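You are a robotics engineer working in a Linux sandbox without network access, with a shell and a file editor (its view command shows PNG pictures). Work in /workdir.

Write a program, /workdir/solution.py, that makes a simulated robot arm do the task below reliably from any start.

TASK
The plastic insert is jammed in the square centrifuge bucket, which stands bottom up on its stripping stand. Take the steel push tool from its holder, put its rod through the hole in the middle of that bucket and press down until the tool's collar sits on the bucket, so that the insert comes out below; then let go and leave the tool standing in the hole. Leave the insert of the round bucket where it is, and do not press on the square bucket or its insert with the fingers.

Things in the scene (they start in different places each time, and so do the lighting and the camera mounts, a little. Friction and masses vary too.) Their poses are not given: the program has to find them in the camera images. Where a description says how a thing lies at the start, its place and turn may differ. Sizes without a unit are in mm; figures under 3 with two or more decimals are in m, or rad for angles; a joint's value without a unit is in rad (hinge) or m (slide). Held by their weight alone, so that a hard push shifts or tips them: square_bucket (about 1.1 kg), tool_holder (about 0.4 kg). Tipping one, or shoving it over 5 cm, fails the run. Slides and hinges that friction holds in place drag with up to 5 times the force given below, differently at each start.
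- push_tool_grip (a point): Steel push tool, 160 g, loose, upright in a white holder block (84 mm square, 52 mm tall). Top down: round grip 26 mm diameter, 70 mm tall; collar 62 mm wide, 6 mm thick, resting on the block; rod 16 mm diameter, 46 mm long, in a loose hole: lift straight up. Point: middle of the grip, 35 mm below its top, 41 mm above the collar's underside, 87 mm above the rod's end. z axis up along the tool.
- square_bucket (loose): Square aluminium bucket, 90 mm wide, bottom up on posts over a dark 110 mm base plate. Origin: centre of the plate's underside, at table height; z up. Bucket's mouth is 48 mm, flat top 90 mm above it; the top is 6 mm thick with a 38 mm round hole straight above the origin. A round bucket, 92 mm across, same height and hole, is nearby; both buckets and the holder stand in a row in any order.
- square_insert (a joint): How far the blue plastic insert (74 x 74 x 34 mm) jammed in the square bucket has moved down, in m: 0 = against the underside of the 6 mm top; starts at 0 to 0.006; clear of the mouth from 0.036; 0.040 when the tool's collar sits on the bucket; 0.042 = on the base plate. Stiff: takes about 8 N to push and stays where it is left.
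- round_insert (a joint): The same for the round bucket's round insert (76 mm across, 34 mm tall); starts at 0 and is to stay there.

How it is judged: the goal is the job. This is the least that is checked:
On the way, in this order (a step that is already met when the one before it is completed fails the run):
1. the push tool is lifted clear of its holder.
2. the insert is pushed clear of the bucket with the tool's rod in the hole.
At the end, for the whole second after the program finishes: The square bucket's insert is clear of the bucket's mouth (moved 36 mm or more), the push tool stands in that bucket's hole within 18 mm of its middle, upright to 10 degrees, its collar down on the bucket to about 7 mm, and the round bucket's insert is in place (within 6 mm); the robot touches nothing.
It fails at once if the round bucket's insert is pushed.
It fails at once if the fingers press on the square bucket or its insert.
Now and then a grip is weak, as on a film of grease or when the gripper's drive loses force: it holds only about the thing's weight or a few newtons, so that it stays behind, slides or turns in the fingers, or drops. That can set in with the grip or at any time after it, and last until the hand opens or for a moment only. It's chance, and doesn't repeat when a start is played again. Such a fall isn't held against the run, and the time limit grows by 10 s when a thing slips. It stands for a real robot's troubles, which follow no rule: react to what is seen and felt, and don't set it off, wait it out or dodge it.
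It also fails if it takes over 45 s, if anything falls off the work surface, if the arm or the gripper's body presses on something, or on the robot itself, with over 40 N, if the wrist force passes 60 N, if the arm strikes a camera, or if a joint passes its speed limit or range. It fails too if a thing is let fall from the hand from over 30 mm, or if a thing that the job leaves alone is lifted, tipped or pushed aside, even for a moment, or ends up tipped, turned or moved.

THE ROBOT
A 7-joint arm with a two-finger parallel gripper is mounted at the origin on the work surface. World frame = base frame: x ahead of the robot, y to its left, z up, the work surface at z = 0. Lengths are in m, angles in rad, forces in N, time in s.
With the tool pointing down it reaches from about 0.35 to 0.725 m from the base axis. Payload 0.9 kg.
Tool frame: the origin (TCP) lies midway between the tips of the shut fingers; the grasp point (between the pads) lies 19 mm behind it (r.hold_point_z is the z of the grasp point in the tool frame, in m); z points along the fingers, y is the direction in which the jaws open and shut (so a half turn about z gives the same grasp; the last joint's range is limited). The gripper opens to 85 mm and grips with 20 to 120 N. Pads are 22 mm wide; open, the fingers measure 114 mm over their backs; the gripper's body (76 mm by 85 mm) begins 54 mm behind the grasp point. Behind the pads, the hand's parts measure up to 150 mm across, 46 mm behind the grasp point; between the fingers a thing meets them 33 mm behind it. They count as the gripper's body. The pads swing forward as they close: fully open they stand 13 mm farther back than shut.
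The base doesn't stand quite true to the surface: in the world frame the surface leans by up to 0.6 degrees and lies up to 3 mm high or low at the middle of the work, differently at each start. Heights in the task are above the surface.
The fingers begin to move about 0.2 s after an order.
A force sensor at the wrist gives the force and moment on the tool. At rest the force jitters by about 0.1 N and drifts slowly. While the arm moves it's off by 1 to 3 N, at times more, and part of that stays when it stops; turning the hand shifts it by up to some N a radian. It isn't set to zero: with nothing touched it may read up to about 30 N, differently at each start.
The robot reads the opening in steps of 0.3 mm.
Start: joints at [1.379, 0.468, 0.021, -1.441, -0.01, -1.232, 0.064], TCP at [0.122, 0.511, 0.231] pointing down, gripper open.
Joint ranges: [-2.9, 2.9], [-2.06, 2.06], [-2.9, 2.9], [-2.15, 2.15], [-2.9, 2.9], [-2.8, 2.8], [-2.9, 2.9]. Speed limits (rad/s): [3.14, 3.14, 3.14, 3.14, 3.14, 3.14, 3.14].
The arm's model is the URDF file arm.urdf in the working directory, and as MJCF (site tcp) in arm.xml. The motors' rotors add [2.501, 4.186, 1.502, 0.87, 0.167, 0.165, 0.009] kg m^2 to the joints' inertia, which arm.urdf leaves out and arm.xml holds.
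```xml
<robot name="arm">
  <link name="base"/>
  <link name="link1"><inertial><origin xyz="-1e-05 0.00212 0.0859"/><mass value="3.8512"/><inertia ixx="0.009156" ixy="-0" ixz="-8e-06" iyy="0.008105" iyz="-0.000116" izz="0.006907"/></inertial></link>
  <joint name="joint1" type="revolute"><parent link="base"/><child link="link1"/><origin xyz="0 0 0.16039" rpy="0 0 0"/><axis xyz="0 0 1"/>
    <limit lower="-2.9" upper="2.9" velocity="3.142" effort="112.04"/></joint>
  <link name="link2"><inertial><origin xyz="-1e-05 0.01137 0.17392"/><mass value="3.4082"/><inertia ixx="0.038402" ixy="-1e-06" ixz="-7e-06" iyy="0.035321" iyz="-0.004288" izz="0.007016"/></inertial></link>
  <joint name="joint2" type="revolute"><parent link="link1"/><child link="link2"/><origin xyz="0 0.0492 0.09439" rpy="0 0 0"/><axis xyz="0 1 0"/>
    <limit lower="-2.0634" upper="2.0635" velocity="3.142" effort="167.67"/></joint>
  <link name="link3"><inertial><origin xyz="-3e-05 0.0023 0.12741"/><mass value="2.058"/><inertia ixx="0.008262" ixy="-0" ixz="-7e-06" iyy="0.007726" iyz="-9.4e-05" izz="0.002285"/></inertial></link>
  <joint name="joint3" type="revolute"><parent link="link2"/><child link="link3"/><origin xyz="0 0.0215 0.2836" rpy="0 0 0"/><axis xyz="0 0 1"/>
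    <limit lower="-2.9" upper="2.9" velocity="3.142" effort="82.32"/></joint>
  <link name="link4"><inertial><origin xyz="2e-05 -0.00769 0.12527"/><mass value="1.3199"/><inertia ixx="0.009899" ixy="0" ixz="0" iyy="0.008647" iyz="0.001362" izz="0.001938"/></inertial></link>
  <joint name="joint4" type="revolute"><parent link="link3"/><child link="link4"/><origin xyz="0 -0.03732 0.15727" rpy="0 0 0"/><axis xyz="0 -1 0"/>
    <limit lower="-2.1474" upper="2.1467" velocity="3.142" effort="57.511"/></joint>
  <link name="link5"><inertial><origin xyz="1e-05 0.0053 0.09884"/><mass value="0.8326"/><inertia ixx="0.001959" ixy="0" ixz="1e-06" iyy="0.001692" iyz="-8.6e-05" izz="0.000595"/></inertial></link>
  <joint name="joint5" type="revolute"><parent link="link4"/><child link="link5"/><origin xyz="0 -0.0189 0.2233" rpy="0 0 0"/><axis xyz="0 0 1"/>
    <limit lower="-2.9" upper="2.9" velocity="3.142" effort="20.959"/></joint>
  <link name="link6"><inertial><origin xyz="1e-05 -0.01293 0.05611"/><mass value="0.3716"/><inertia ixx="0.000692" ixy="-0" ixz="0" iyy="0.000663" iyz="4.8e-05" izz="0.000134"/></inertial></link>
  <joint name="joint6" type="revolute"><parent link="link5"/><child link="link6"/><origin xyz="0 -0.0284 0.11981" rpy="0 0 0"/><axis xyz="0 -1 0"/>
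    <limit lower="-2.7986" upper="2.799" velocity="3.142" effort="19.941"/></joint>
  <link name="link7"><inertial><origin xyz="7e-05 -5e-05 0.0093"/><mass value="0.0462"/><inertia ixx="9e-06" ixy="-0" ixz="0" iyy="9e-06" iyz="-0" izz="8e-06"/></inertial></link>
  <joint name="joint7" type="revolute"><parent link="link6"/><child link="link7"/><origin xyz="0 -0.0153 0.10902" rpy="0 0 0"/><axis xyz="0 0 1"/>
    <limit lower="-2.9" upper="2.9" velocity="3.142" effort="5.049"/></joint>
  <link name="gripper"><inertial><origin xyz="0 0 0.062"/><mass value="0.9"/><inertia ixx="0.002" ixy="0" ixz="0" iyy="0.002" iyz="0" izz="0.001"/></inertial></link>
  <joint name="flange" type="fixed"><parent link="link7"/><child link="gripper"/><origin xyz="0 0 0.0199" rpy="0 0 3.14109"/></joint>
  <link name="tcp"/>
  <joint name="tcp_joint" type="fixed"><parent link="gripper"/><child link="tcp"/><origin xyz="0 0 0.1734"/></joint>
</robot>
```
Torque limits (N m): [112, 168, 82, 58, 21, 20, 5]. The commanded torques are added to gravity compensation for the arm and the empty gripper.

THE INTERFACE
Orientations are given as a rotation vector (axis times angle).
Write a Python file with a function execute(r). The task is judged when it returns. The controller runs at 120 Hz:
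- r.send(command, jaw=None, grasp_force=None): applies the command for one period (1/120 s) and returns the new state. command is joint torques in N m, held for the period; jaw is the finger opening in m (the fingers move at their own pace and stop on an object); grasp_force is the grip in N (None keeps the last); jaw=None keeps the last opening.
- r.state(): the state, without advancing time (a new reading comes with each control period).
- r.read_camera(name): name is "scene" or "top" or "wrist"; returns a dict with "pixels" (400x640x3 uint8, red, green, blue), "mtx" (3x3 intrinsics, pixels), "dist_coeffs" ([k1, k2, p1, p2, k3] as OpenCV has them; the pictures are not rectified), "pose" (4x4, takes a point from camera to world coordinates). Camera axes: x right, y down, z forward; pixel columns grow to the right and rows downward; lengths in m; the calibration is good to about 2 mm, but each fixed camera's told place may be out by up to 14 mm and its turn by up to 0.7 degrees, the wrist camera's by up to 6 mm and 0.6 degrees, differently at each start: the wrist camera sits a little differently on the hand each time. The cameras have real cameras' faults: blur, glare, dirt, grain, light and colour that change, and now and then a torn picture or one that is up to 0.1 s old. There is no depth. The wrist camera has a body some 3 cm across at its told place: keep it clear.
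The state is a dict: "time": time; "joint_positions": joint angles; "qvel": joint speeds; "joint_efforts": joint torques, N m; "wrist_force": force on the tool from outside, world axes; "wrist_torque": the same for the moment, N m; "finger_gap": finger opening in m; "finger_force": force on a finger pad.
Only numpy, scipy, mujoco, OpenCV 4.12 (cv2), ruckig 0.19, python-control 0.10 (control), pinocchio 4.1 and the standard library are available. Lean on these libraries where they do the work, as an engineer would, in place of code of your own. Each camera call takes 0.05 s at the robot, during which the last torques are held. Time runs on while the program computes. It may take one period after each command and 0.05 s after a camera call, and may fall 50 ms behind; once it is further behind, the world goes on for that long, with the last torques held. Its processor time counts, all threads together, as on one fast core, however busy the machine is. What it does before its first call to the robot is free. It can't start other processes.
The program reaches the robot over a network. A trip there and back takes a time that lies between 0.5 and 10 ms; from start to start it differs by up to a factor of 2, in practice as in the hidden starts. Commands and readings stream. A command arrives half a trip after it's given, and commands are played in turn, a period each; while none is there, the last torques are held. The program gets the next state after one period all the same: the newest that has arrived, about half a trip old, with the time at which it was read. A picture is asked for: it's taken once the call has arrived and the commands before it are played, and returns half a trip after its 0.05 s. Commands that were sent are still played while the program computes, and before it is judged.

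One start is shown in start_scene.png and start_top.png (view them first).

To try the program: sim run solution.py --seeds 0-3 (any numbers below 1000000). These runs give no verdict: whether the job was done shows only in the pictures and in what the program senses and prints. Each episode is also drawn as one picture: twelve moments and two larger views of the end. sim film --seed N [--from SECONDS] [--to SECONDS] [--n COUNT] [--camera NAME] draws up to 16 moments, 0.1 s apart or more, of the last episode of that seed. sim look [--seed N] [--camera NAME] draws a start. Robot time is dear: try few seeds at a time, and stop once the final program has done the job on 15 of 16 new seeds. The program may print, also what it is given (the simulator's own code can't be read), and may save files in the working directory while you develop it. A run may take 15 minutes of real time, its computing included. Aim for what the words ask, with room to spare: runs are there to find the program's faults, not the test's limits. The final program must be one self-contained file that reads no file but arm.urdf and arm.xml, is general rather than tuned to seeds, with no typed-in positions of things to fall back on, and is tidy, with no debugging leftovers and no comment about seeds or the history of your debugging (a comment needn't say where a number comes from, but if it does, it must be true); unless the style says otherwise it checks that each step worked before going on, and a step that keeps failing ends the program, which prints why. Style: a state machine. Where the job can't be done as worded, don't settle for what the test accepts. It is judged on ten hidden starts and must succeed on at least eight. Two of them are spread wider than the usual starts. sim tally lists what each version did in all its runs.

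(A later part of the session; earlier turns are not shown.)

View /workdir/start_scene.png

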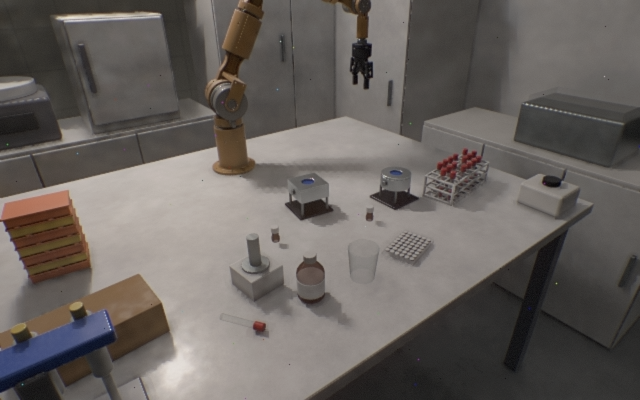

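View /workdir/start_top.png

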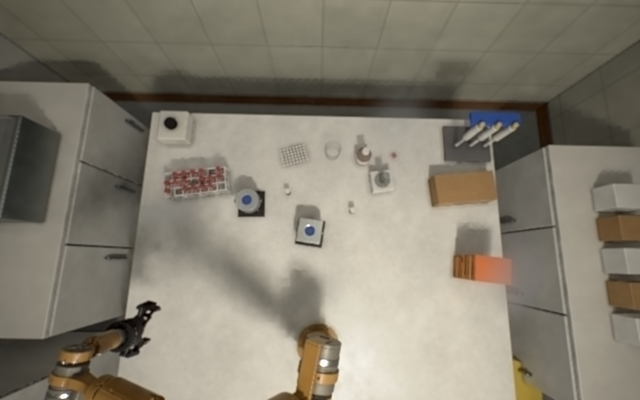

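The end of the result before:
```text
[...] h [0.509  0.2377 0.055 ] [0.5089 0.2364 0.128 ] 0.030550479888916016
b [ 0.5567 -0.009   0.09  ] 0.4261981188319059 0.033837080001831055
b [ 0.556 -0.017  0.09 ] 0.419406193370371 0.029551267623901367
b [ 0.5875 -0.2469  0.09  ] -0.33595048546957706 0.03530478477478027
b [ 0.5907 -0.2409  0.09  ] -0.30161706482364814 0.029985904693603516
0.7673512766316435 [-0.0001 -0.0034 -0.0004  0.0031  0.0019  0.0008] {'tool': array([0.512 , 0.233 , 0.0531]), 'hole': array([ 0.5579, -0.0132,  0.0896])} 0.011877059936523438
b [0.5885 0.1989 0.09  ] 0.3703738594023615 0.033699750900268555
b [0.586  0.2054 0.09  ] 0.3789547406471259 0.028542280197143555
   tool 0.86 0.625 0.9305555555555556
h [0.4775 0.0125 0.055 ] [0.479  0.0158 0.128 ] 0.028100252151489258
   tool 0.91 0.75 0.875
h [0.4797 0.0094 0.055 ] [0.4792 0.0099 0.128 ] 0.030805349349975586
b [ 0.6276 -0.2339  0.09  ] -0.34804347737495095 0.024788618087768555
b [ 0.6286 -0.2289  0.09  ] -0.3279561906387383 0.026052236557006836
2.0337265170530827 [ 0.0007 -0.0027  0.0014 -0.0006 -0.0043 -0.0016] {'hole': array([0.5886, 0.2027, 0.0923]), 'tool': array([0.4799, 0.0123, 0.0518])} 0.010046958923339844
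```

```bash
cd /workdir; cp solution.py dev/base.py; cat > dev/job0.py <<'E'

class Job:
    def __init__(s, r):
        s.r=r; s.arm=Arm(r); s.scene=Scene()
    def look(s):
        s.arm.hold(.15); v=View.take(s.r,'wrist'); return v, v.remounted(s.scene.mount)
    def over(s,p,twist):
        s.arm.swing_to(np.r_[p[:2]*np.clip(np.hypot(*p[:2]),.39,.69)/np.hypot(*p[:2]),LOOK_HEIGHT],azimuth(p)+twist)
    def run(s):
        A=s.arm; top=View.take(s.r,'top'); holes,tools=survey(top); holes.sort(key=lambda h:-squareness(top,h))
        for tw in (0,2.1):
            s.over(holes[0],tw); raw,v=s.look(); h=find_hole(v,holes[0]); print('sq',squareness(v,h)); s.scene.add('hole',raw,h)
        for tw in (2.1,0):
            s.over(tools[0],tw); raw,v=s.look(); c,t=find_upright_tool(v,tools[0]); s.scene.add('tool',raw,c,.003); s.scene.add('tool',raw,t,GRIP_TOP)
        print(s.scene.solve(),s.scene.mount,s.scene.places,A.state['time'])
        tool,hole=s.scene.places['tool'],s.scene.places['hole']
        g=tool+(GRASP_HEIGHT+s.r.hold_point_z)*UP
        A.move_line(g+.07*UP); A.move_line(g,speed=.15); A.tare(); s.look(); A.set_jaw(0); print('grip',A.gap,A.load,A.state['finger_force'],A.pose()[0]-g,A.state['time'])
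        s.look(); A.move_by(.025*UP); s.look(); A.move_by((CARRY_HEIGHT+ROD_LENGTH-HOLDER_TOP-.025)*UP); s.look(); print('lift',A.gap,A.load)
        off=g-tool
        A.move_line(np.r_[hole[:2],A.fk(A.target)[0][2]],pointing_down(azimuth(hole)),speed=.3); s.look(); print('over',A.gap,A.load,A.pose()[0]-hole)
        A.move_line(hole+off+.046*UP); s.look(); A.tare()
        def stop():
            f=max(A.load[2],0); A.push+=(-.9*f*UP-A.push)*DT/.15
            return f>48
        A.move_line(hole+off-.008*UP,speed=.02,stop=stop); print('pressed',A.load,A.pose()[0]-hole-off,A.state['time'])
        A.push[:]=0; A.hold(.3); print(A.load); s.look(); A.set_jaw(JAW_OPEN); s.look(); A.move_by(.07*UP); s.look()
def execute(r):
    np.set_printoptions(precision=4,suppress=True,linewidth=200)
    Job(r).run()
E
cat > dev/rec.py <<'E'

_execute = execute
def execute(r):
    import pickle, time, os
    class P:
        hold_point_z = r.hold_point_z
        def state(s): return r.state()
        def send(s, c, **k):
            st = r.send(c, **k); log.append(np.r_[st['time'], st['joint_positions'], st['wrist_force'], st['wrist_torque'], st['finger_gap'], st['finger_force'], k['jaw']]); return st
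        def read_camera(s, n):
            c = r.read_camera(n); shots.append((n, r.state(), c)); return c
    log, shots = [], []
    try: _execute(P())
    finally:
        name='data/r_%d.pkl' % (time.time()*1000); print(name)
        pickle.dump(dict(log=np.array(log), shots=shots), open(name, 'wb'))
E
cat dev/base.py dev/job0.py dev/rec.py > dev/try.py; sim run dev/try.py --seeds 3-8
```

```text
seed 3: ran (19.72 s, 0.09 s of it while the program computed)
  peaks (forces smoothed over 0.04 s; joint_speed as a share of its limit): {'wrist_N': 44.59, 'joint_speed': 0.71}
  printed:
    sq 0.4028077025265498
    sq 0.393760622624085
       tool 0.95 0.7777777777777778 0.9722222222222222
       tool 0.9 0.7361111111111112 0.9305555555555556
    0.6369483684268289 [ 0.0014  0.0008 -0.0006  0.0008  0.0007 -0.0001] {'hole': array([ 0.5338, -0.3019,  0.0888]), 'tool': array([0.5108, 0.1656, 0.0524])} 6.4167
    grip 0.023184 [-3.6809 -0.9796 19.2126] 116.44920587539673 [0.0002 0.0002 0.0006] 8.8417
    lift 0.022907999999999998 [-0.1349  0.0242 -2.149 ]
    over 0.022907999999999998 [-0.2043 -0.0251 -2.1893] [0.0001 0.0006 0.108 ]
    pressed [-2.9968  2.0526 48.4394] [ 0.0005 -0.0002  0.0011] 16.0333
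    [1.0061 0.4561 7.8863]
    data/r_1799217890187.pkl
seed 4: ran (17.96 s, 0.12 s of it while the program computed)
  peaks (forces smoothed over 0.04 s; joint_speed as a share of its limit): {'wrist_N': 46.21, 'joint_speed': 0.71}
  printed:
    sq 0.42723409681365493
    sq 0.3427079231606392
       tool 1.08 0.6805555555555556 0.9583333333333334
       tool 0.82 0.5555555555555556 0.9444444444444444
    1.3515256787795238 [ 0.001   0.0013  0.0004 -0.0023  0.0017  0.0003] {'hole': array([0.5778, 0.1629, 0.0902]), 'tool': array([0.6785, 0.0007, 0.0517])} 5.5917
    grip 0.023184 [-1.1595  0.008  12.6292] 116.8083393573761 [ 0.0002 -0.      0.0007] 8.0167
    lift 0.022907999999999998 [-0.1385 -0.0612 -1.418 ]
    over 0.022907999999999998 [-0.327  -0.2916 -1.4585] [ 0.0002 -0.0004  0.1058]
    pressed [-8.409  -1.1242 49.1798] [-0.     -0.0002  0.0002] 14.275
    [-0.3646 -0.5869  6.2248]
    data/r_1799217889167.pkl
seed 5: ran (18.01 s, 0.12 s of it while the program computed)
  peaks (forces smoothed over 0.04 s; joint_speed as a share of its limit): {'wrist_N': 46.8, 'joint_speed': 0.7}
  printed:
    sq 0.34688268270073314
    sq 0.35262514752567675
       tool 0.91 0.7916666666666666 0.9027777777777778
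       tool 0.85 0.7916666666666666 0.9861111111111112
    0.4004459973743053 [-0.0004  0.0049 -0.0003 -0.0026 -0.0004 -0.0002] {'hole': array([ 0.5477, -0.0343,  0.0896]), 'tool': array([ 0.4343, -0.1643,  0.0506])} 5.7667
    grip 0.023184 [-3.3157  0.7655 20.9521] 116.33260130882263 [ 0.0003 -0.0002  0.0007] 8.1833
    lift 0.022907999999999998 [ 0.2422  0.2067 -1.1998]
    over 0.022907999999999998 [ 0.008   0.1228 -1.0935] [-0.0002 -0.0004  0.1053]
    pressed [-8.3426  0.4041 49.5073] [0.     0.     0.0006] 14.3333
    [-0.1596  0.2152  5.5021]
    data/r_1799217888893.pkl
seed 6: ran (19.22 s, 0.1 s of it while the program computed)
  peaks (forces smoothed over 0.04 s; joint_speed as a share of its limit): {'wrist_N': 14.32, 'joint_speed': 0.71}
  printed:
    sq 0.36474088243910335
    sq 0.3826642159930128
       tool 0.84 0.9166666666666666 0.9861111111111112
       tool 0.84 0.875 0.8472222222222222
    0.7291491746045153 [-0.0002 -0.0014 -0.0008  0.0025  0.0012  0.0005] {'hole': array([0.448 , 0.0653, 0.0896]), 'tool': array([ 0.5559, -0.2674,  0.0521])} 5.8667
    grip 0.023184 [-1.764   0.5551 14.2911] 116.72475457191467 [ 0.0002 -0.0001  0.0007] 8.2917
    lift 0.0 [-0.0475  0.0786 -0.3335]
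    over 0.0 [ 0.3183  0.637  -0.1856] [ 0.0001 -0.0005  0.1067]
    pressed [0.158  0.1194 0.1084] [ 0.      0.0001 -0.0081] 15.3583
    [-0.0174  0.1062 -0.0057]
    data/r_1799217906185.pkl
seed 7: ran (18.98 s, 0.12 s of it while the program computed)
  peaks (forces smoothed over 0.04 s; joint_speed as a share of its limit): {'wrist_N': 46.34, 'joint_speed': 0.7}
  printed:
    sq 0.3329198625632564
    sq 0.41998764011801104
       tool 0.86 0.7083333333333334 0.9305555555555556
       tool 0.87 0.8611111111111112 0.8472222222222222
    2.027264786347331 [ 0.0016 -0.0012  0.0016 -0.0027  0.0039  0.0009] {'hole': array([ 0.6444, -0.0857,  0.0909]), 'tool': array([0.472 , 0.2212, 0.053 ])} 6.0333
    grip 0.023184 [-3.5579 -1.6134 19.0815] 116.45206689834595 [0.0003 0.0001 0.0007] 8.4333
    lift 0.022907999999999998 [ 0.0222  0.1636 -1.8133]
    over 0.022907999999999998 [-0.3305  0.0069 -1.8408] [-0.0002  0.0004  0.1064]
    pressed [-4.3015  0.101  49.8713] [ 0.0004 -0.0001 -0.0011] 15.3083
    [0.8043 0.338  8.9052]
    data/r_1799217927423.pkl
seed 8: ran (19.17 s, 0.12 s of it while the program computed)
  peaks (forces smoothed over 0.04 s; joint_speed as a share of its limit): {'wrist_N': 45.83, 'joint_speed': 0.71}
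  printed:
    sq 0.35947908574621495
    sq 0.4524480217082221
       tool 0.85 0.5972222222222222 0.9027777777777778
       tool 0.87 0.6666666666666666 0.9444444444444444
    3.545069582810868 [ 0.0026 -0.0017  0.0022 -0.0038 -0.0013 -0.0011] {'hole': array([0.5101, 0.3185, 0.091 ]), 'tool': array([ 0.5664, -0.1831,  0.0536])} 5.8
    grip 0.023184 [-3.7287  0.1203 17.7999] 116.59891247749329 [ 0.0002 -0.0001  0.0007] 8.2167
    lift 0.022907999999999998 [ 0.0408 -0.2389 -1.5384]
    over 0.022907999999999998 [-0.3919 -1.2212 -1.6489] [ 0.0001 -0.0004  0.1069]
    pressed [-7.184  -3.6557 49.2509] [ 0.0001 -0.0001  0.0009] 15.4917
    [-0.4068 -0.43    6.4709]
    data/r_1799217931431.pkl
seed 3 drawn, picture: /workdir/pics/film_17_3.png
seed 4 drawn, picture: /workdir/pics/film_17_4.png
seed 5 drawn, picture: /workdir/pics/film_17_5.png
seed 6 drawn, picture: /workdir/pics/film_17_6.png
seed 7 drawn, picture: /workdir/pics/film_17_7.png
seed 8 drawn, picture: /workdir/pics/film_17_8.png
6 run
```

View /workdir/pics/film_17_6.png

```bash
cd /workdir; cat > dev/v2.py <<'E'
import pickle,glob,cv2,numpy as np,sys
sys.path.insert(0,'dev')
from base import *
np.set_printoptions(precision=2,suppress=True,linewidth=200)
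class R:
    def state(s): return dict(joint_positions=np.zeros(7),wrist_force=np.zeros(3))
A=Arm(R())
rows=[]
for f in sorted(glob.glob('data/r_*')):
    d=pickle.load(open(f,'rb'))
    rows.append(np.hstack([d['shots'][i][2]['pixels'][60:,160:500,::-1] for i in (5,6,8,10,11,13)]))
cv2.imwrite('pics/o.png',np.vstack(rows))
for f,a,b in (('data/r_1799217906185.pkl',7.4,10.4),('data/r_1799217890187.pkl',13.4,16.4)):
    L=pickle.load(open(f,'rb'))['log']; k=(L[:,0]>a)&(L[:,0]<b); f0=L[k][0,8:11]
    for l in L[k][::8]: print('%.2f'%l[0],A.fk(l[1:8])[0]*1e3,l[8:11]-f0,l[11:14],'%.1f %.1f'%(l[14]*1e3,l[15]))
E
python dev/v2.py
```

View /workdir/pics/o.png

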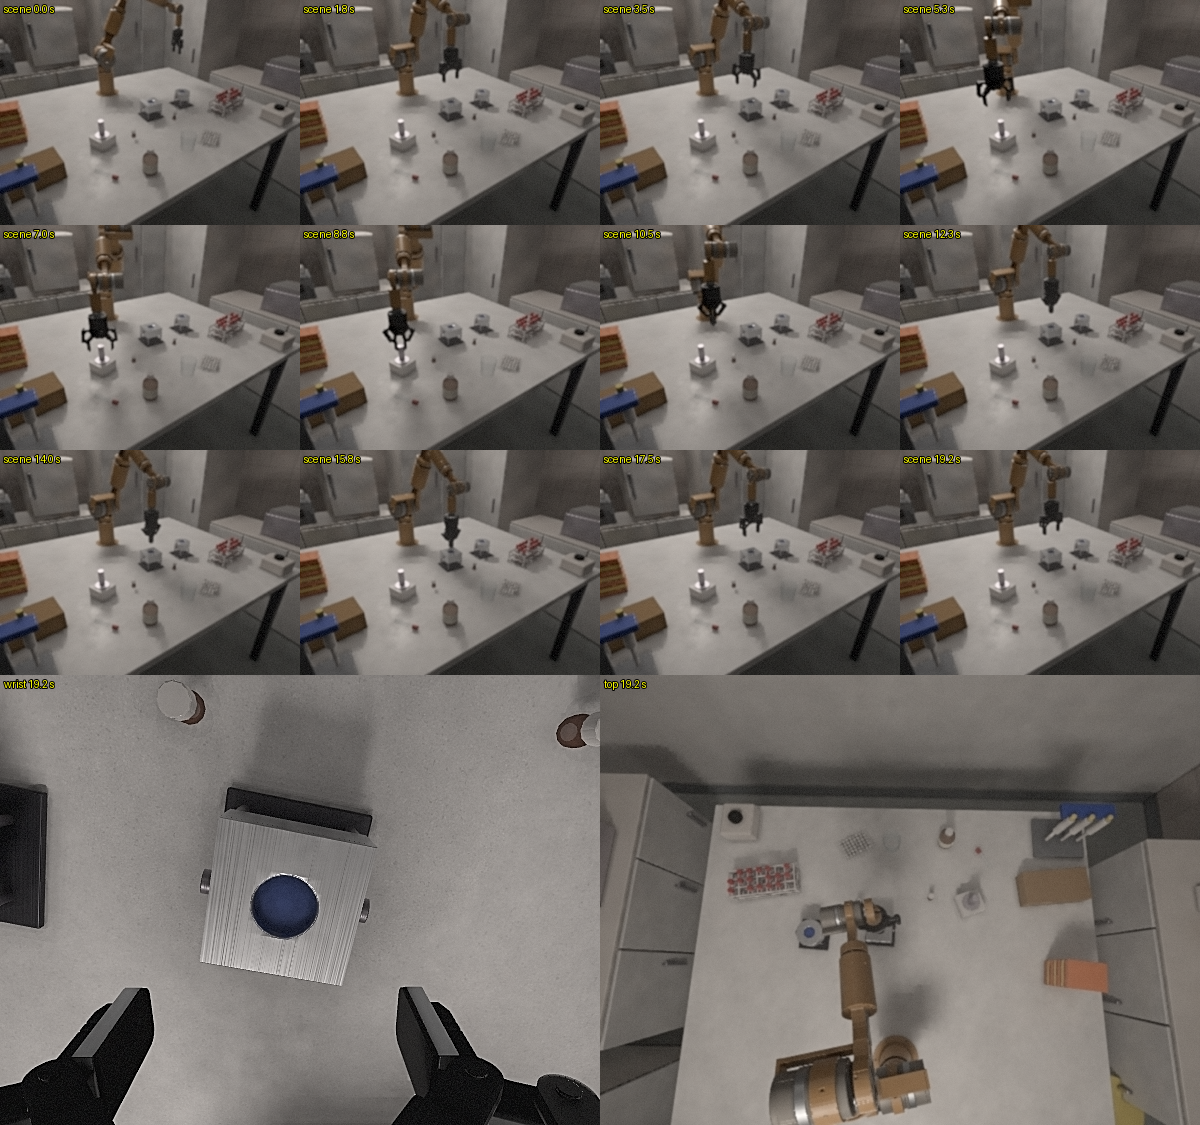

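```text
7.41 [ 555.91 -267.44   87.73] [0. 0. 0.] [ 0.25  0.17 -0.37] 85.0 0.0
7.54 [ 555.91 -267.44   87.73] [0.14 0.07 0.06] [ 0.26  0.17 -0.37] 85.0 0.0
7.61 [ 555.91 -267.44   87.73] [-0.25 -0.02  0.11] [ 0.26  0.17 -0.38] 85.0 0.0
7.67 [ 555.91 -267.44   87.73] [-0.03 -0.02 -0.2 ] [ 0.26  0.17 -0.38] 85.0 0.0
7.74 [ 555.91 -267.44   87.73] [ 0.01  0.16 -0.12] [ 0.26  0.17 -0.37] 80.6 0.0
7.81 [ 555.91 -267.44   87.73] [-0.01  0.13  0.04] [ 0.26  0.16 -0.37] 71.8 0.0
7.88 [ 555.91 -267.44   87.73] [-0.17  0.22  0.06] [ 0.26  0.16 -0.37] 62.1 0.0
7.94 [ 555.91 -267.44   87.73] [-0.13  0.12  0.13] [ 0.26  0.17 -0.37] 52.4 0.0
8.01 [ 555.91 -267.44   87.73] [-0.04  0.08  0.06] [ 0.26  0.17 -0.37] 42.2 0.0
8.07 [ 555.91 -267.44   87.73] [0.03 0.1  0.05] [ 0.26  0.17 -0.37] 31.7 0.0
8.14 [ 556.08 -267.53   88.02] [-1.23  1.06 14.43] [ 0.4   0.38 -0.38] 23.2 116.8
8.21 [ 556.09 -267.52   88.02] [-2.06  0.88 14.3 ] [ 0.34  0.5  -0.38] 23.2 116.7
8.28 [ 556.09 -267.52   88.02] [-1.76  0.87 14.27] [ 0.33  0.51 -0.39] 23.2 116.7
8.34 [ 556.07 -267.48   87.88] [ 0.11 -0.75  5.47] [ 0.01  0.16 -0.36] 23.2 117.3
8.41 [ 555.95 -267.36   87.7 ] [-0.49  0.42 -1.67] [ 0.27  0.18 -0.38] 24.6 27.3
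8.54 [ 555.95 -267.37   87.66] [ 0.09  0.27 -0.54] [ 0.28  0.17 -0.37] 25.1 4.6
8.61 [ 555.84 -267.31   87.98] [-0.01  0.31 -2.04] [ 0.27  0.15 -0.37] 25.1 4.5
8.68 [ 555.48 -267.16   92.99] [ 0.39  0.13 -1.38] [ 0.3   0.14 -0.38] 25.1 4.5
8.74 [ 555.51 -267.18  101.15] [-0.03  0.99  0.1 ] [ 0.29  0.15 -0.37] 25.1 3.5
8.81 [ 555.64 -267.24  108.17] [0.02 0.37 0.23] [ 0.31  0.14 -0.38] 25.1 2.8
8.88 [ 555.73 -267.27  111.11] [-0.05  0.47  0.12] [ 0.29  0.14 -0.37] 25.1 3.5
8.94 [ 555.71 -267.26  111.21] [ 0.35  0.11 -0.38] [ 0.29  0.12 -0.37] 25.1 4.4
9.01 [ 555.71 -267.26  111.21] [ 0.45  0.18 -0.06] [ 0.29  0.13 -0.37] 25.1 4.5
9.07 [ 555.71 -267.26  111.21] [ 0.3   0.14 -0.09] [ 0.29  0.13 -0.37] 25.1 4.5
9.20 [ 555.7  -267.25  111.29] [ 0.05  0.13 -1.58] [ 0.27  0.14 -0.37] 25.1 4.6
9.27 [ 555.69 -267.25  114.94] [ 0.13 -0.07 -2.17] [ 0.29  0.14 -0.37] 25.1 4.5
9.33 [ 555.87 -267.33  123.15] [ 0.85  0.14 -1.68] [ 0.29  0.14 -0.36] 24.8 4.5
9.40 [ 555.94 -267.37  135.13] [ 0.68 -0.11 -1.56] [ 0.25  0.17 -0.37] 19.9 0.0
9.47 [ 556.02 -267.39  150.68] [-0.09  0.54 -0.3 ] [ 0.28  0.16 -0.37] 9.1 0.0
9.53 [ 556.03 -267.41  166.75] [-0.27  0.13  1.02] [ 0.28  0.16 -0.38] 0.3 0.0
9.60 [ 556.02 -267.42  180.51] [-0.12  0.12  1.05] [ 0.27  0.17 -0.38] 0.0 0.0
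9.67 [ 555.98 -267.4   189.78] [0.36 0.03 0.38] [ 0.26  0.16 -0.37] 0.0 0.0
9.73 [ 555.92 -267.37  194.8 ] [-0.76  0.31  0.41] [ 0.27  0.16 -0.37] 0.0 0.0
9.80 [ 555.88 -267.35  195.93] [ 0.22 -0.04  0.13] [ 0.26  0.16 -0.37] 0.0 0.0
9.87 [ 555.87 -267.34  195.9 ] [-0.27  0.26 -0.44] [ 0.26  0.16 -0.37] 0.0 0.0
9.93 [ 555.87 -267.34  195.91] [-0.13  0.17 -0.3 ] [ 0.27  0.16 -0.37] 0.0 0.0
10.06 [ 555.87 -267.34  195.91] [-0.19 -0.02 -0.39] [ 0.27  0.15 -0.38] 0.0 0.0
10.12 [ 555.79 -266.6   196.17] [ 0.51 -0.51  0.15] [ 0.2   0.14 -0.37] 0.0 0.0
10.19 [ 554.56 -261.81  196.77] [ 0.1  -0.8  -0.17] [ 0.2   0.14 -0.37] 0.0 0.0
10.26 [ 551.75 -253.02  196.89] [ 0.74 -0.79  0.13] [ 0.2   0.13 -0.37] 0.0 0.0
10.32 [ 547.5  -240.39  196.81] [-0.21 -0.82 -0.66] [ 0.2   0.14 -0.37] 0.0 0.0
10.39 [ 541.95 -223.73  196.69] [-0.84 -0.47 -1.59] [ 0.22  0.15 -0.37] 0.0 0.0
13.47 [ 534.08 -301.39  170.2 ] [0. 0. 0.] [-0.01 -0.05  0.01] 22.9 117.6
13.54 [ 534.05 -301.46  170.2 ] [-0.04  0.11 -0.24] [-0.01 -0.05  0.02] 22.9 117.6
13.61 [ 534.   -301.65  170.11] [0.12 0.19 0.55] [-0.01 -0.05  0.01] 22.9 117.6
13.68 [ 533.98 -301.75  168.39] [ 0.14 -0.05 -0.24] [-0.01 -0.05  0.02] 22.9 117.6
13.74 [ 533.86 -301.72  166.84] [ 0.13 -0.11  0.19] [-0.01 -0.05  0.02] 22.9 117.6
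13.81 [ 533.83 -301.71  165.49] [-0.21 -0.25  0.32] [-0.01 -0.05  0.01] 22.9 117.6
13.88 [ 533.96 -301.8   165.13] [-0.64  0.77  8.9 ] [0.21 0.13 0.02] 22.9 118.2
13.94 [ 534.02 -301.84  164.73] [-0.72  0.95 11.77] [0.26 0.15 0.02] 22.9 118.3
14.01 [ 533.97 -301.81  162.96] [-0.45  0.92 11.77] [0.24 0.04 0.02] 22.9 118.4
14.07 [ 533.94 -301.78  160.74] [-0.67  1.04 11.7 ] [ 0.23 -0.04  0.01] 22.9 118.5
14.14 [ 533.92 -301.76  158.73] [-0.13  0.9  11.42] [ 0.24 -0.1   0.02] 22.9 118.6
14.21 [ 533.91 -301.75  157.05] [ 0.25  0.81 11.36] [ 0.25 -0.14  0.02] 22.9 118.6
14.28 [ 533.91 -301.74  155.62] [ 0.54  1.21 11.11] [ 0.26 -0.16  0.02] 22.9 118.6
14.34 [ 533.91 -301.74  154.34] [ 0.87  1.17 10.98] [ 0.28 -0.19  0.01] 22.9 118.7
14.41 [ 533.91 -301.74  153.11] [ 0.91  0.99 11.18] [ 0.29 -0.21  0.02] 22.9 118.7
14.47 [ 533.92 -301.74  151.89] [ 0.83  0.99 11.29] [ 0.31 -0.22  0.01] 22.9 118.7
14.54 [ 533.93 -301.74  150.66] [ 0.64  1.24 11.18] [ 0.32 -0.23  0.02] 22.9 118.7
14.61 [ 533.93 -301.74  149.41] [ 0.89  1.24 11.37] [ 0.33 -0.24  0.02] 22.9 118.7
14.68 [ 533.94 -301.74  148.14] [ 0.65  1.03 11.2 ] [ 0.34 -0.25  0.02] 22.9 118.8
14.74 [ 533.95 -301.74  146.84] [ 0.58  1.76 11.38] [ 0.36 -0.26  0.02] 22.9 118.8
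14.81 [ 533.95 -301.74  145.54] [ 0.98  1.17 11.5 ] [ 0.36 -0.27  0.02] 22.9 118.8
14.88 [ 533.96 -301.73  144.21] [ 0.92  1.35 11.32] [ 0.38 -0.29  0.01] 22.9 118.8
14.94 [ 533.96 -301.74  142.89] [ 0.87  1.54 11.21] [ 0.39 -0.3   0.02] 22.9 118.8
15.01 [ 533.97 -301.73  141.57] [ 0.83  1.15 11.08] [ 0.4  -0.32  0.01] 22.9 118.8
15.07 [ 533.97 -301.73  140.25] [ 1.03  1.08 11.35] [ 0.41 -0.31  0.02] 22.9 118.8
15.14 [ 533.98 -301.74  138.93] [ 1.28  1.81 11.52] [ 0.43 -0.33  0.02] 22.9 118.8
15.21 [ 533.98 -301.73  137.59] [ 0.97  1.81 11.43] [ 0.43 -0.35  0.01] 22.9 118.8
15.28 [ 533.99 -301.73  136.24] [ 0.99  1.66 11.37] [ 0.45 -0.36  0.02] 22.9 118.8
15.34 [ 533.99 -301.73  134.91] [ 1.33  1.8  11.47] [ 0.47 -0.38  0.02] 22.9 118.8
15.41 [ 534.   -301.73  133.6 ] [ 1.46  1.87 11.38] [ 0.47 -0.39  0.01] 22.9 118.8
15.47 [ 534.   -301.73  132.27] [ 1.4   1.94 11.29] [ 0.49 -0.4   0.02] 22.9 118.8
15.54 [ 534.01 -301.73  130.95] [ 1.83  1.73 11.29] [ 0.51 -0.41  0.02] 22.9 118.8
15.61 [ 534.02 -301.73  129.63] [ 1.47  2.16 11.23] [ 0.51 -0.42  0.01] 22.9 118.8
15.68 [ 534.02 -301.73  128.3 ] [ 1.94  2.15 11.38] [ 0.52 -0.44  0.01] 22.9 118.8
15.74 [ 534.02 -301.72  126.95] [ 2.13  2.08 11.16] [ 0.53 -0.45  0.01] 22.9 118.8
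15.81 [ 534.03 -301.73  125.61] [ 1.78  1.99 11.26] [ 0.54 -0.47  0.02] 22.9 118.8
15.88 [ 534.18 -301.89  125.38] [ 0.62  1.49 21.63] [ 0.67 -0.2   0.04] 22.9 119.9
15.94 [ 534.22 -301.97  125.29] [-0.21  1.65 31.87] [ 0.81 -0.09  0.05] 22.9 121.0
16.01 [ 534.27 -302.09  125.19] [-1.91  2.11 45.38] [1.04 0.21 0.05] 22.9 122.5
16.07 [ 534.57 -302.27  125.5 ] [0.84 0.79 4.04] [ 0.18 -0.1   0.02] 22.9 117.8
16.14 [ 534.53 -302.31  125.49] [0.95 0.46 7.87] [ 0.3  -0.27 -0.01] 22.9 118.3
16.21 [ 534.53 -302.31  125.49] [1.27 0.49 7.72] [ 0.32 -0.28  0.  ] 22.9 118.3
16.27 [ 534.53 -302.32  125.49] [1.15 0.55 7.74] [ 0.3  -0.27 -0.01] 22.9 118.3
16.34 [ 534.53 -302.32  125.49] [1.09 0.6  7.64] [ 0.31 -0.27 -0.01] 22.9 118.3
```

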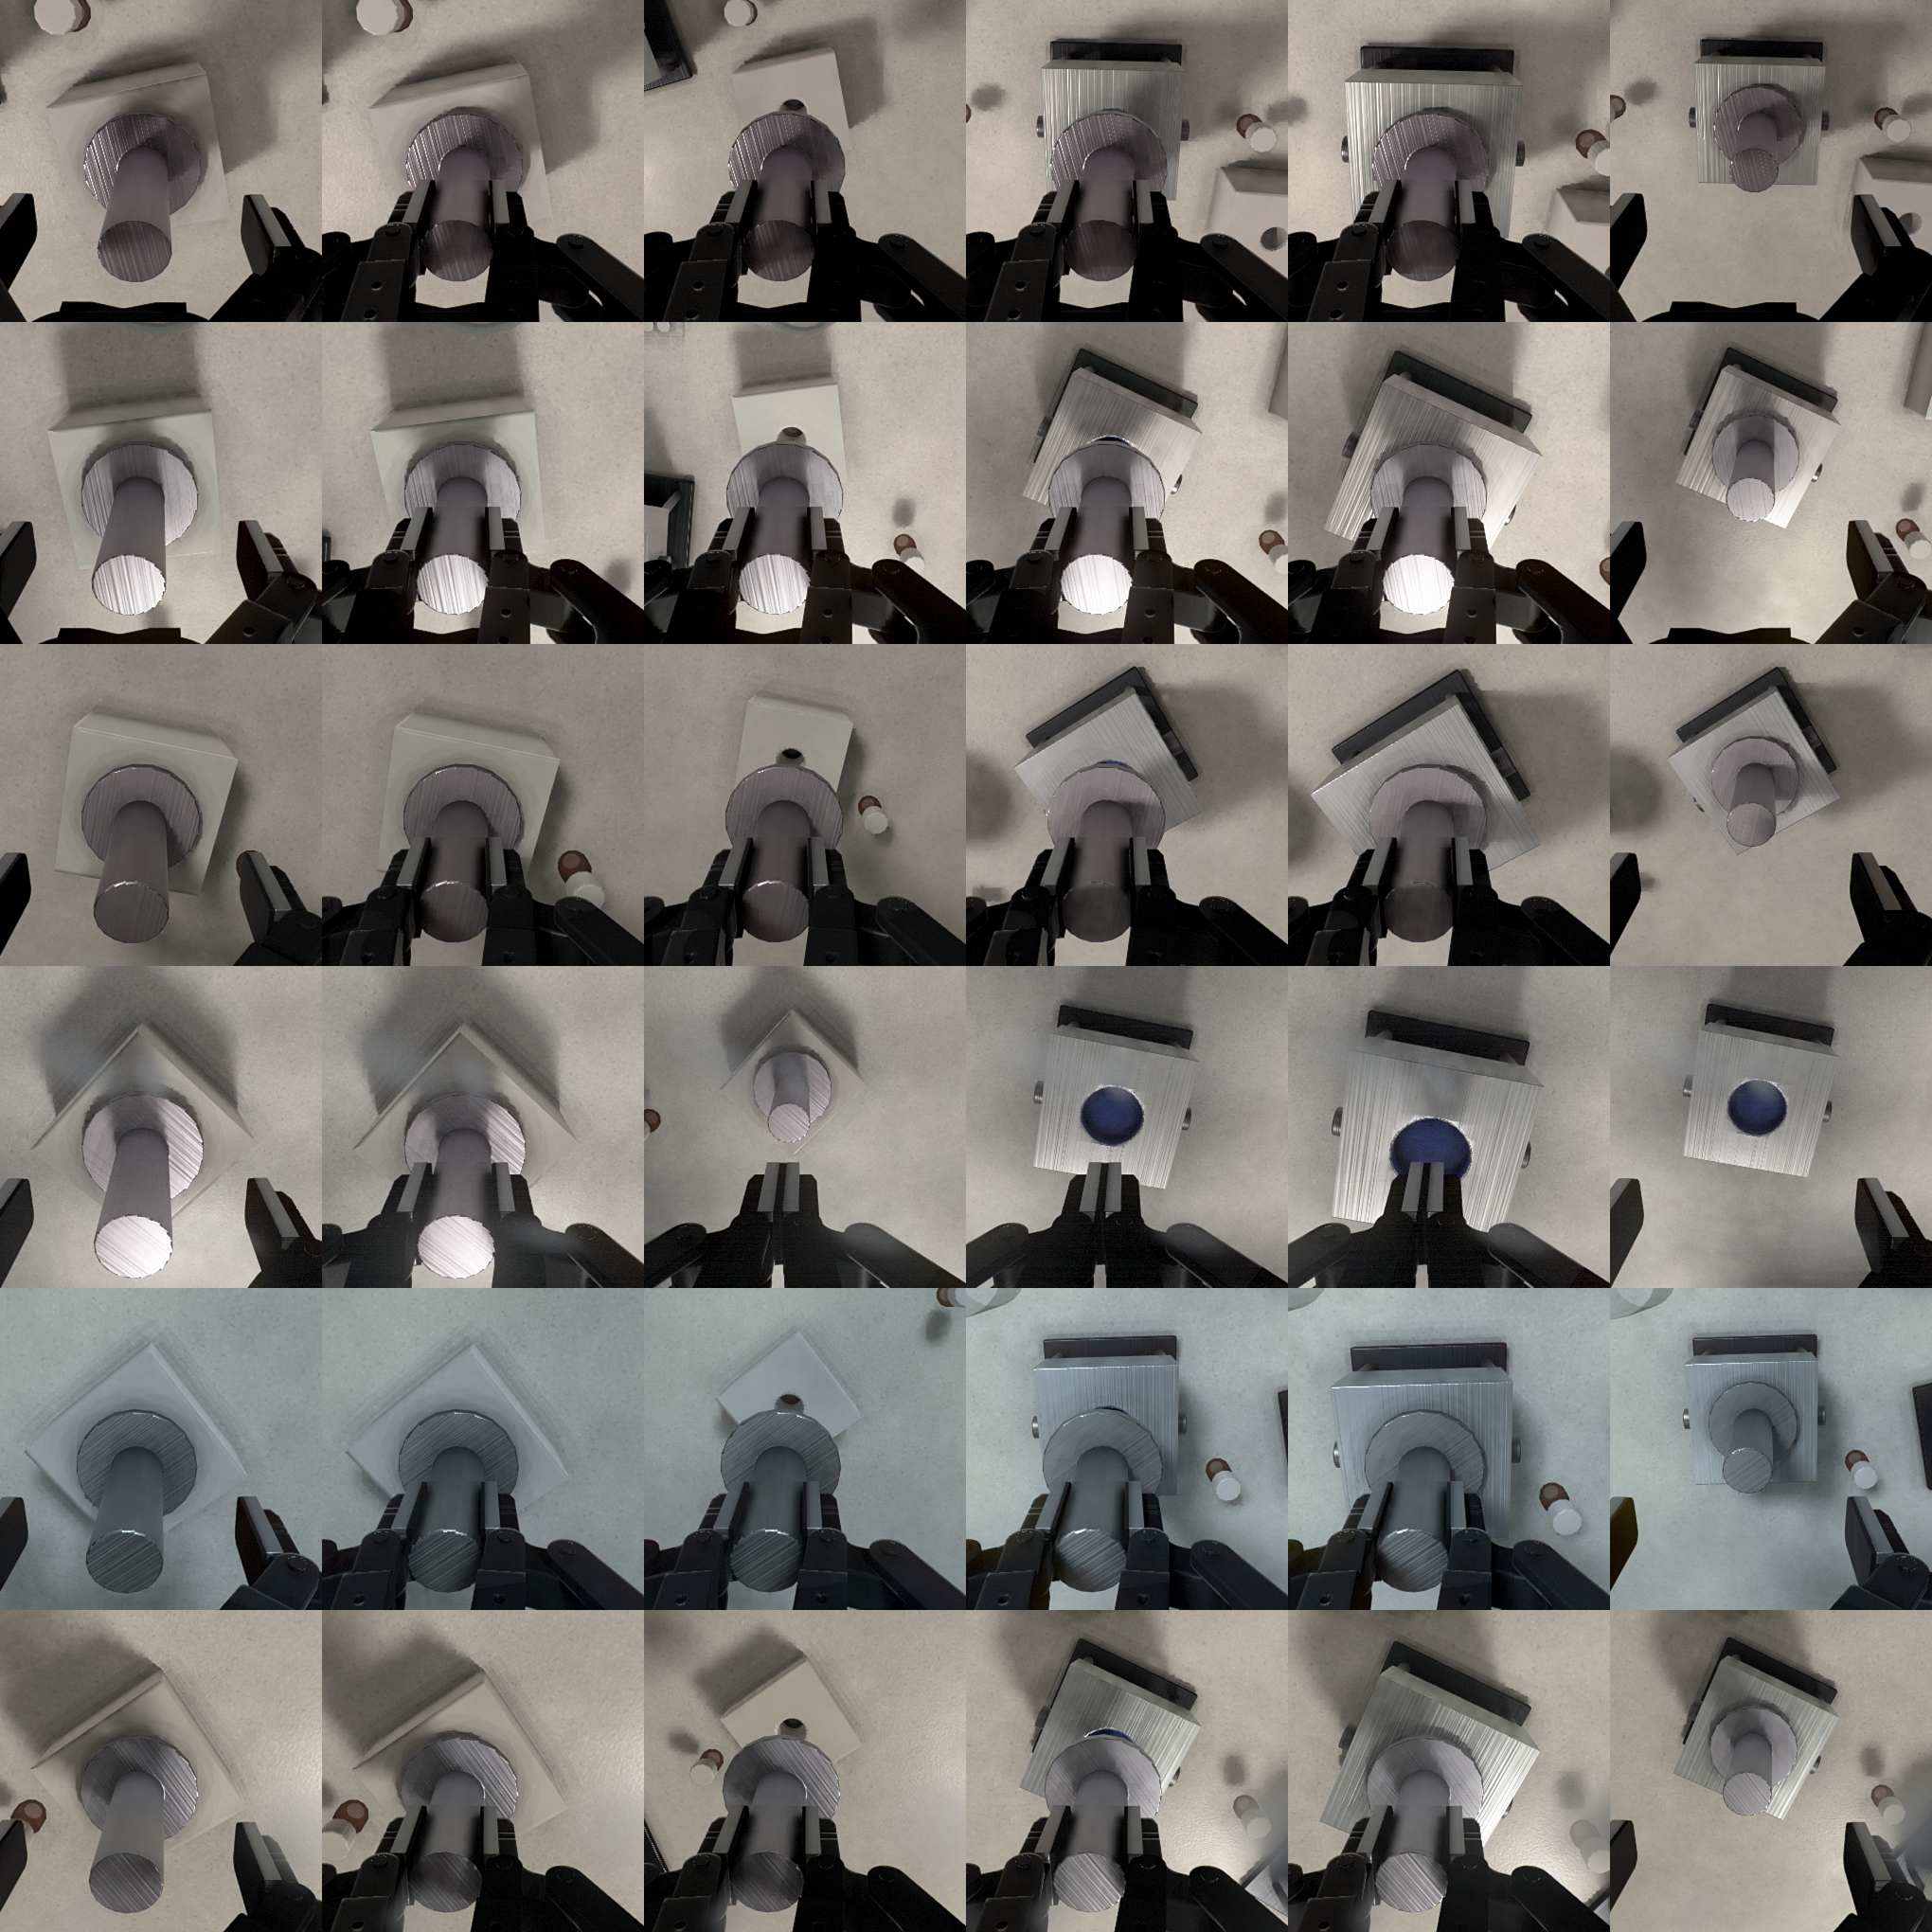

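```bash
cd /workdir; cat > dev/inhand.py <<'E'


@dataclass
class Grip:
    """How the tool sits between the pads, which leave it free only in the hand's x-z plane."""
    offset: float = 0.0             # of its axis from the grasp point
    height: float = GRASP_HEIGHT    # of the grasp point above its origin
    tilt: float = 0.0               # about the hand's y axis


def tool_frames(offset, height, tilt, grasp_z):
    """The tool's origin and its sideways and axial unit vectors in hand coordinates (broadcasts)."""
    offset, height, tilt = (np.asarray(v)[..., None] for v in (offset, height, tilt))
    side = np.cos(tilt) * [1, 0, 0] - np.sin(tilt) * UP
    axis = -np.sin(tilt) * [1, 0, 0] - np.cos(tilt) * UP
    return grasp_z * UP + offset * side - height * axis, side, axis


def measure_grip(view, grasp_z, guess, spread):
    """Fits the collar's rim and the grip's top in a wrist view that is posed in hand coordinates.

    Searches guess +- spread (offset, height, tilt). Returns None if the tool is not seen there.
    """
    grey = cv2.GaussianBlur(np.log(view.pixels.astype(np.float32).mean(-1) + 8), (0, 0), 1.3)
    gx, gy = cv2.Sobel(grey, -1, 1, 0) / 8, cv2.Sobel(grey, -1, 0, 1) / 8
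    size = np.hypot(gx, gy) + 0.008
    field = np.dstack([gx / size, gy / size])
    arcs = [(COLLAR_RADIUS, COLLAR_THICK, np.linspace(-1.6, 1.6, 22)),
            (COLLAR_RADIUS, 0.0, np.linspace(-1.1, 1.1, 14)),
            (GRIP_RADIUS, GRIP_TOP, np.linspace(-np.pi, np.pi, 25)[:-1])]

    def scores(params):
        origin, side, axis = (v[:, None] for v in tool_frames(*params.T, grasp_z))
        total = 0
        for radius, rise, angle in arcs:
            angle = np.r_[2 * angle[0] - angle[1], angle, 2 * angle[-1] - angle[-2]][:, None]
            uv = view.project(origin + rise * axis + radius * (np.cos(angle) * side + np.sin(angle) * [0, 1, 0]))
            tx, ty = np.moveaxis(uv[:, 2:] - uv[:, :-2], -1, 0)
            ex, ey = np.moveaxis(cv2.remap(field, uv[:, 1:-1].astype(np.float32), None, cv2.INTER_LINEAR), -1, 0)
            total += (((ex * ty - ey * tx) ** 2 - (ex * tx + ey * ty) ** 2) / (tx ** 2 + ty ** 2)).sum(1)
        return total / sum(len(angle) for *_, angle in arcs)

    best, spread = np.array([guess.offset, guess.height, guess.tilt]), np.array(spread)
    for step in np.array([0.001, 0.001, 0.02]) / [[1], [3]]:
        axes = [b + np.arange(-round(s / d), round(s / d) + 1) * d for b, s, d in zip(best, spread, step)]
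        params = np.stack(np.meshgrid(*axes), -1).reshape(-1, 3)
        score = scores(params)
        best, spread = params[score.argmax()], step
    print('      grip', best*[1e3,1e3,57.3], score.max().round(2))
    return Grip(*best) if score.max() > 0.25 else None
E
cat > dev/t2.py <<'E'
exec(open('dev/base.py').read()+open('dev/inhand.py').read())
import pickle,glob,time
np.set_printoptions(precision=1,suppress=True,linewidth=200)
def V(s): return View(s['pixels'],s['mtx'],s['dist_coeffs'],s['pose'][:3,:3],s['pose'][:3,3])
class R:
    def state(s): return dict(joint_positions=np.zeros(7),wrist_force=np.zeros(3))
A=Arm(R())
for f in sorted(glob.glob('data/r_*')):
    d=pickle.load(open(f,'rb')); sh=d['shots']; top=V(sh[0][2]); holes,tools=survey(top); holes.sort(key=lambda h:-squareness(top,h)); S=Scene()
    for i in (1,2): v=V(sh[i][2]); S.add('hole',v,find_hole(v,holes[0]))
    for i in (3,4): v=V(sh[i][2]); c,t=find_upright_tool(v,tools[0]); S.add('tool',v,c,.003); S.add('tool',v,t,GRIP_TOP)
    S.solve()
    for i in range(5,13):
        v=V(sh[i][2]).remounted(S.mount); p,Rr=A.fk(sh[i][1]['joint_positions']); v=replace(v,pos=Rr.T@(v.pos-p),rot=Rr.T@v.rot)
        t=time.time(); measure_grip(v,-.0187,Grip(0,.066,0),(.004,.028,.4))
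    t1=time.time(); measure_grip(v,-.0187,Grip(0,.054,0),(.002,.010,.04)); print(t1-t,time.time()-t1)
E
python dev/t2.py
```

```text
   tool 0.91 0.7916666666666666 0.9027777777777778
   tool 0.85 0.7916666666666666 0.9861111111111112
      grip [ 0.  58.   1.9] 0.67
      grip [-0.7 59.   2.3] 0.61
      grip [-1.7 60.3  1.9] 0.5
      grip [ 0.3 57.   0. ] 0.61
      grip [-2.  60.7  1.9] 0.6
      grip [-1.7 60.   1.5] 0.56
      grip [-0.7 59.7  2.7] 0.56
      grip [ 1.3 56.7  3.4] 0.6
      grip [ 1.  57.3  3.4] 0.59
0.26216936111450195 0.023581266403198242
   tool 1.08 0.6805555555555556 0.9583333333333334
   tool 0.82 0.5555555555555556 0.9444444444444444
      grip [-1.3 60.3  4.6] 0.68
      grip [-1.7 61.   4.6] 0.69
      grip [-3.  62.3  2.3] 0.59
      grip [-2.7 61.7  0.8] 0.65
      grip [-3.  61.7  0.8] 0.7
      grip [-2.3 61.3  1.1] 0.68
      grip [-2.  61.   2.3] 0.63
      grip [-2.3 61.3  5. ] 0.61
      grip [-0.3 59.   3.1] 0.58
0.26288676261901855 0.024164199829101562
   tool 0.95 0.7777777777777778 0.9722222222222222
   tool 0.9 0.7361111111111112 0.9305555555555556
      grip [-2.7 58.   1.5] 0.7
      grip [-0.3 56.7  1.5] 0.7
      grip [-0.7 57.   1.5] 0.63
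      grip [-1.3 57.3  0. ] 0.63
      grip [-1.7 58.   0.4] 0.58
      grip [-0.7 57.   1.5] 0.55
      grip [-2.  58.  -0.8] 0.64
      grip [-4.7 61.   3.8] 0.67
      grip [-2.  58.7  0. ] 0.65
0.23189067840576172 0.01926898956298828
   tool 0.84 0.9166666666666666 0.9861111111111112
   tool 0.84 0.875 0.8472222222222222
      grip [-2.3 56.   1.1] 0.64
      grip [-2.7 56.   1.5] 0.65
      grip [-3.  81.7  1.1] 0.65
      grip [ 5.  78.3 13. ] 0.29
      grip [ 4.3 81.  -3.8] 0.29
      grip [-0.7 90.  -5.7] 0.28
      grip [  4.3  94.  -22.2] 0.42
      grip [ -2.7  90.3 -17.6] 0.38
      grip [ 0.  47.3  2.7] 0.13
0.282442569732666 0.02117133140563965
   tool 0.86 0.7083333333333334 0.9305555555555556
   tool 0.87 0.8611111111111112 0.8472222222222222
      grip [ 2.7 53.  -0.4] 0.71
      grip [ 2.3 53.7  0. ] 0.62
      grip [ 2.3 53.7  0. ] 0.57
      grip [ 2.3 53.3 -0.8] 0.53
      grip [ 3.  52.7 -0.8] 0.53
      grip [ 2.7 53.  -1.1] 0.5
      grip [ 3.  53.  -0.4] 0.56
      grip [ 4.3 51.3 -0.8] 0.61
      grip [-0.7 57.7  1.9] 0.56
0.22535204887390137 0.019109725952148438
   tool 0.85 0.5972222222222222 0.9027777777777778
   tool 0.87 0.6666666666666666 0.9444444444444444
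      grip [-1.  59.   2.7] 0.64
      grip [ 1.7 55.7  1.9] 0.5
      grip [-1.  58.3  0. ] 0.43
      grip [ 2.3 54.7 -4.2] 0.54
      grip [-2.3 59.3  0. ] 0.56
      grip [-3. 60.  0.] 0.49
      grip [-2.7 60.   0.8] 0.49
      grip [-2.7 59.3  0.4] 0.52
      grip [-2.7 59.3  0.4] 0.52
0.23911714553833008 0.017281055450439453
```

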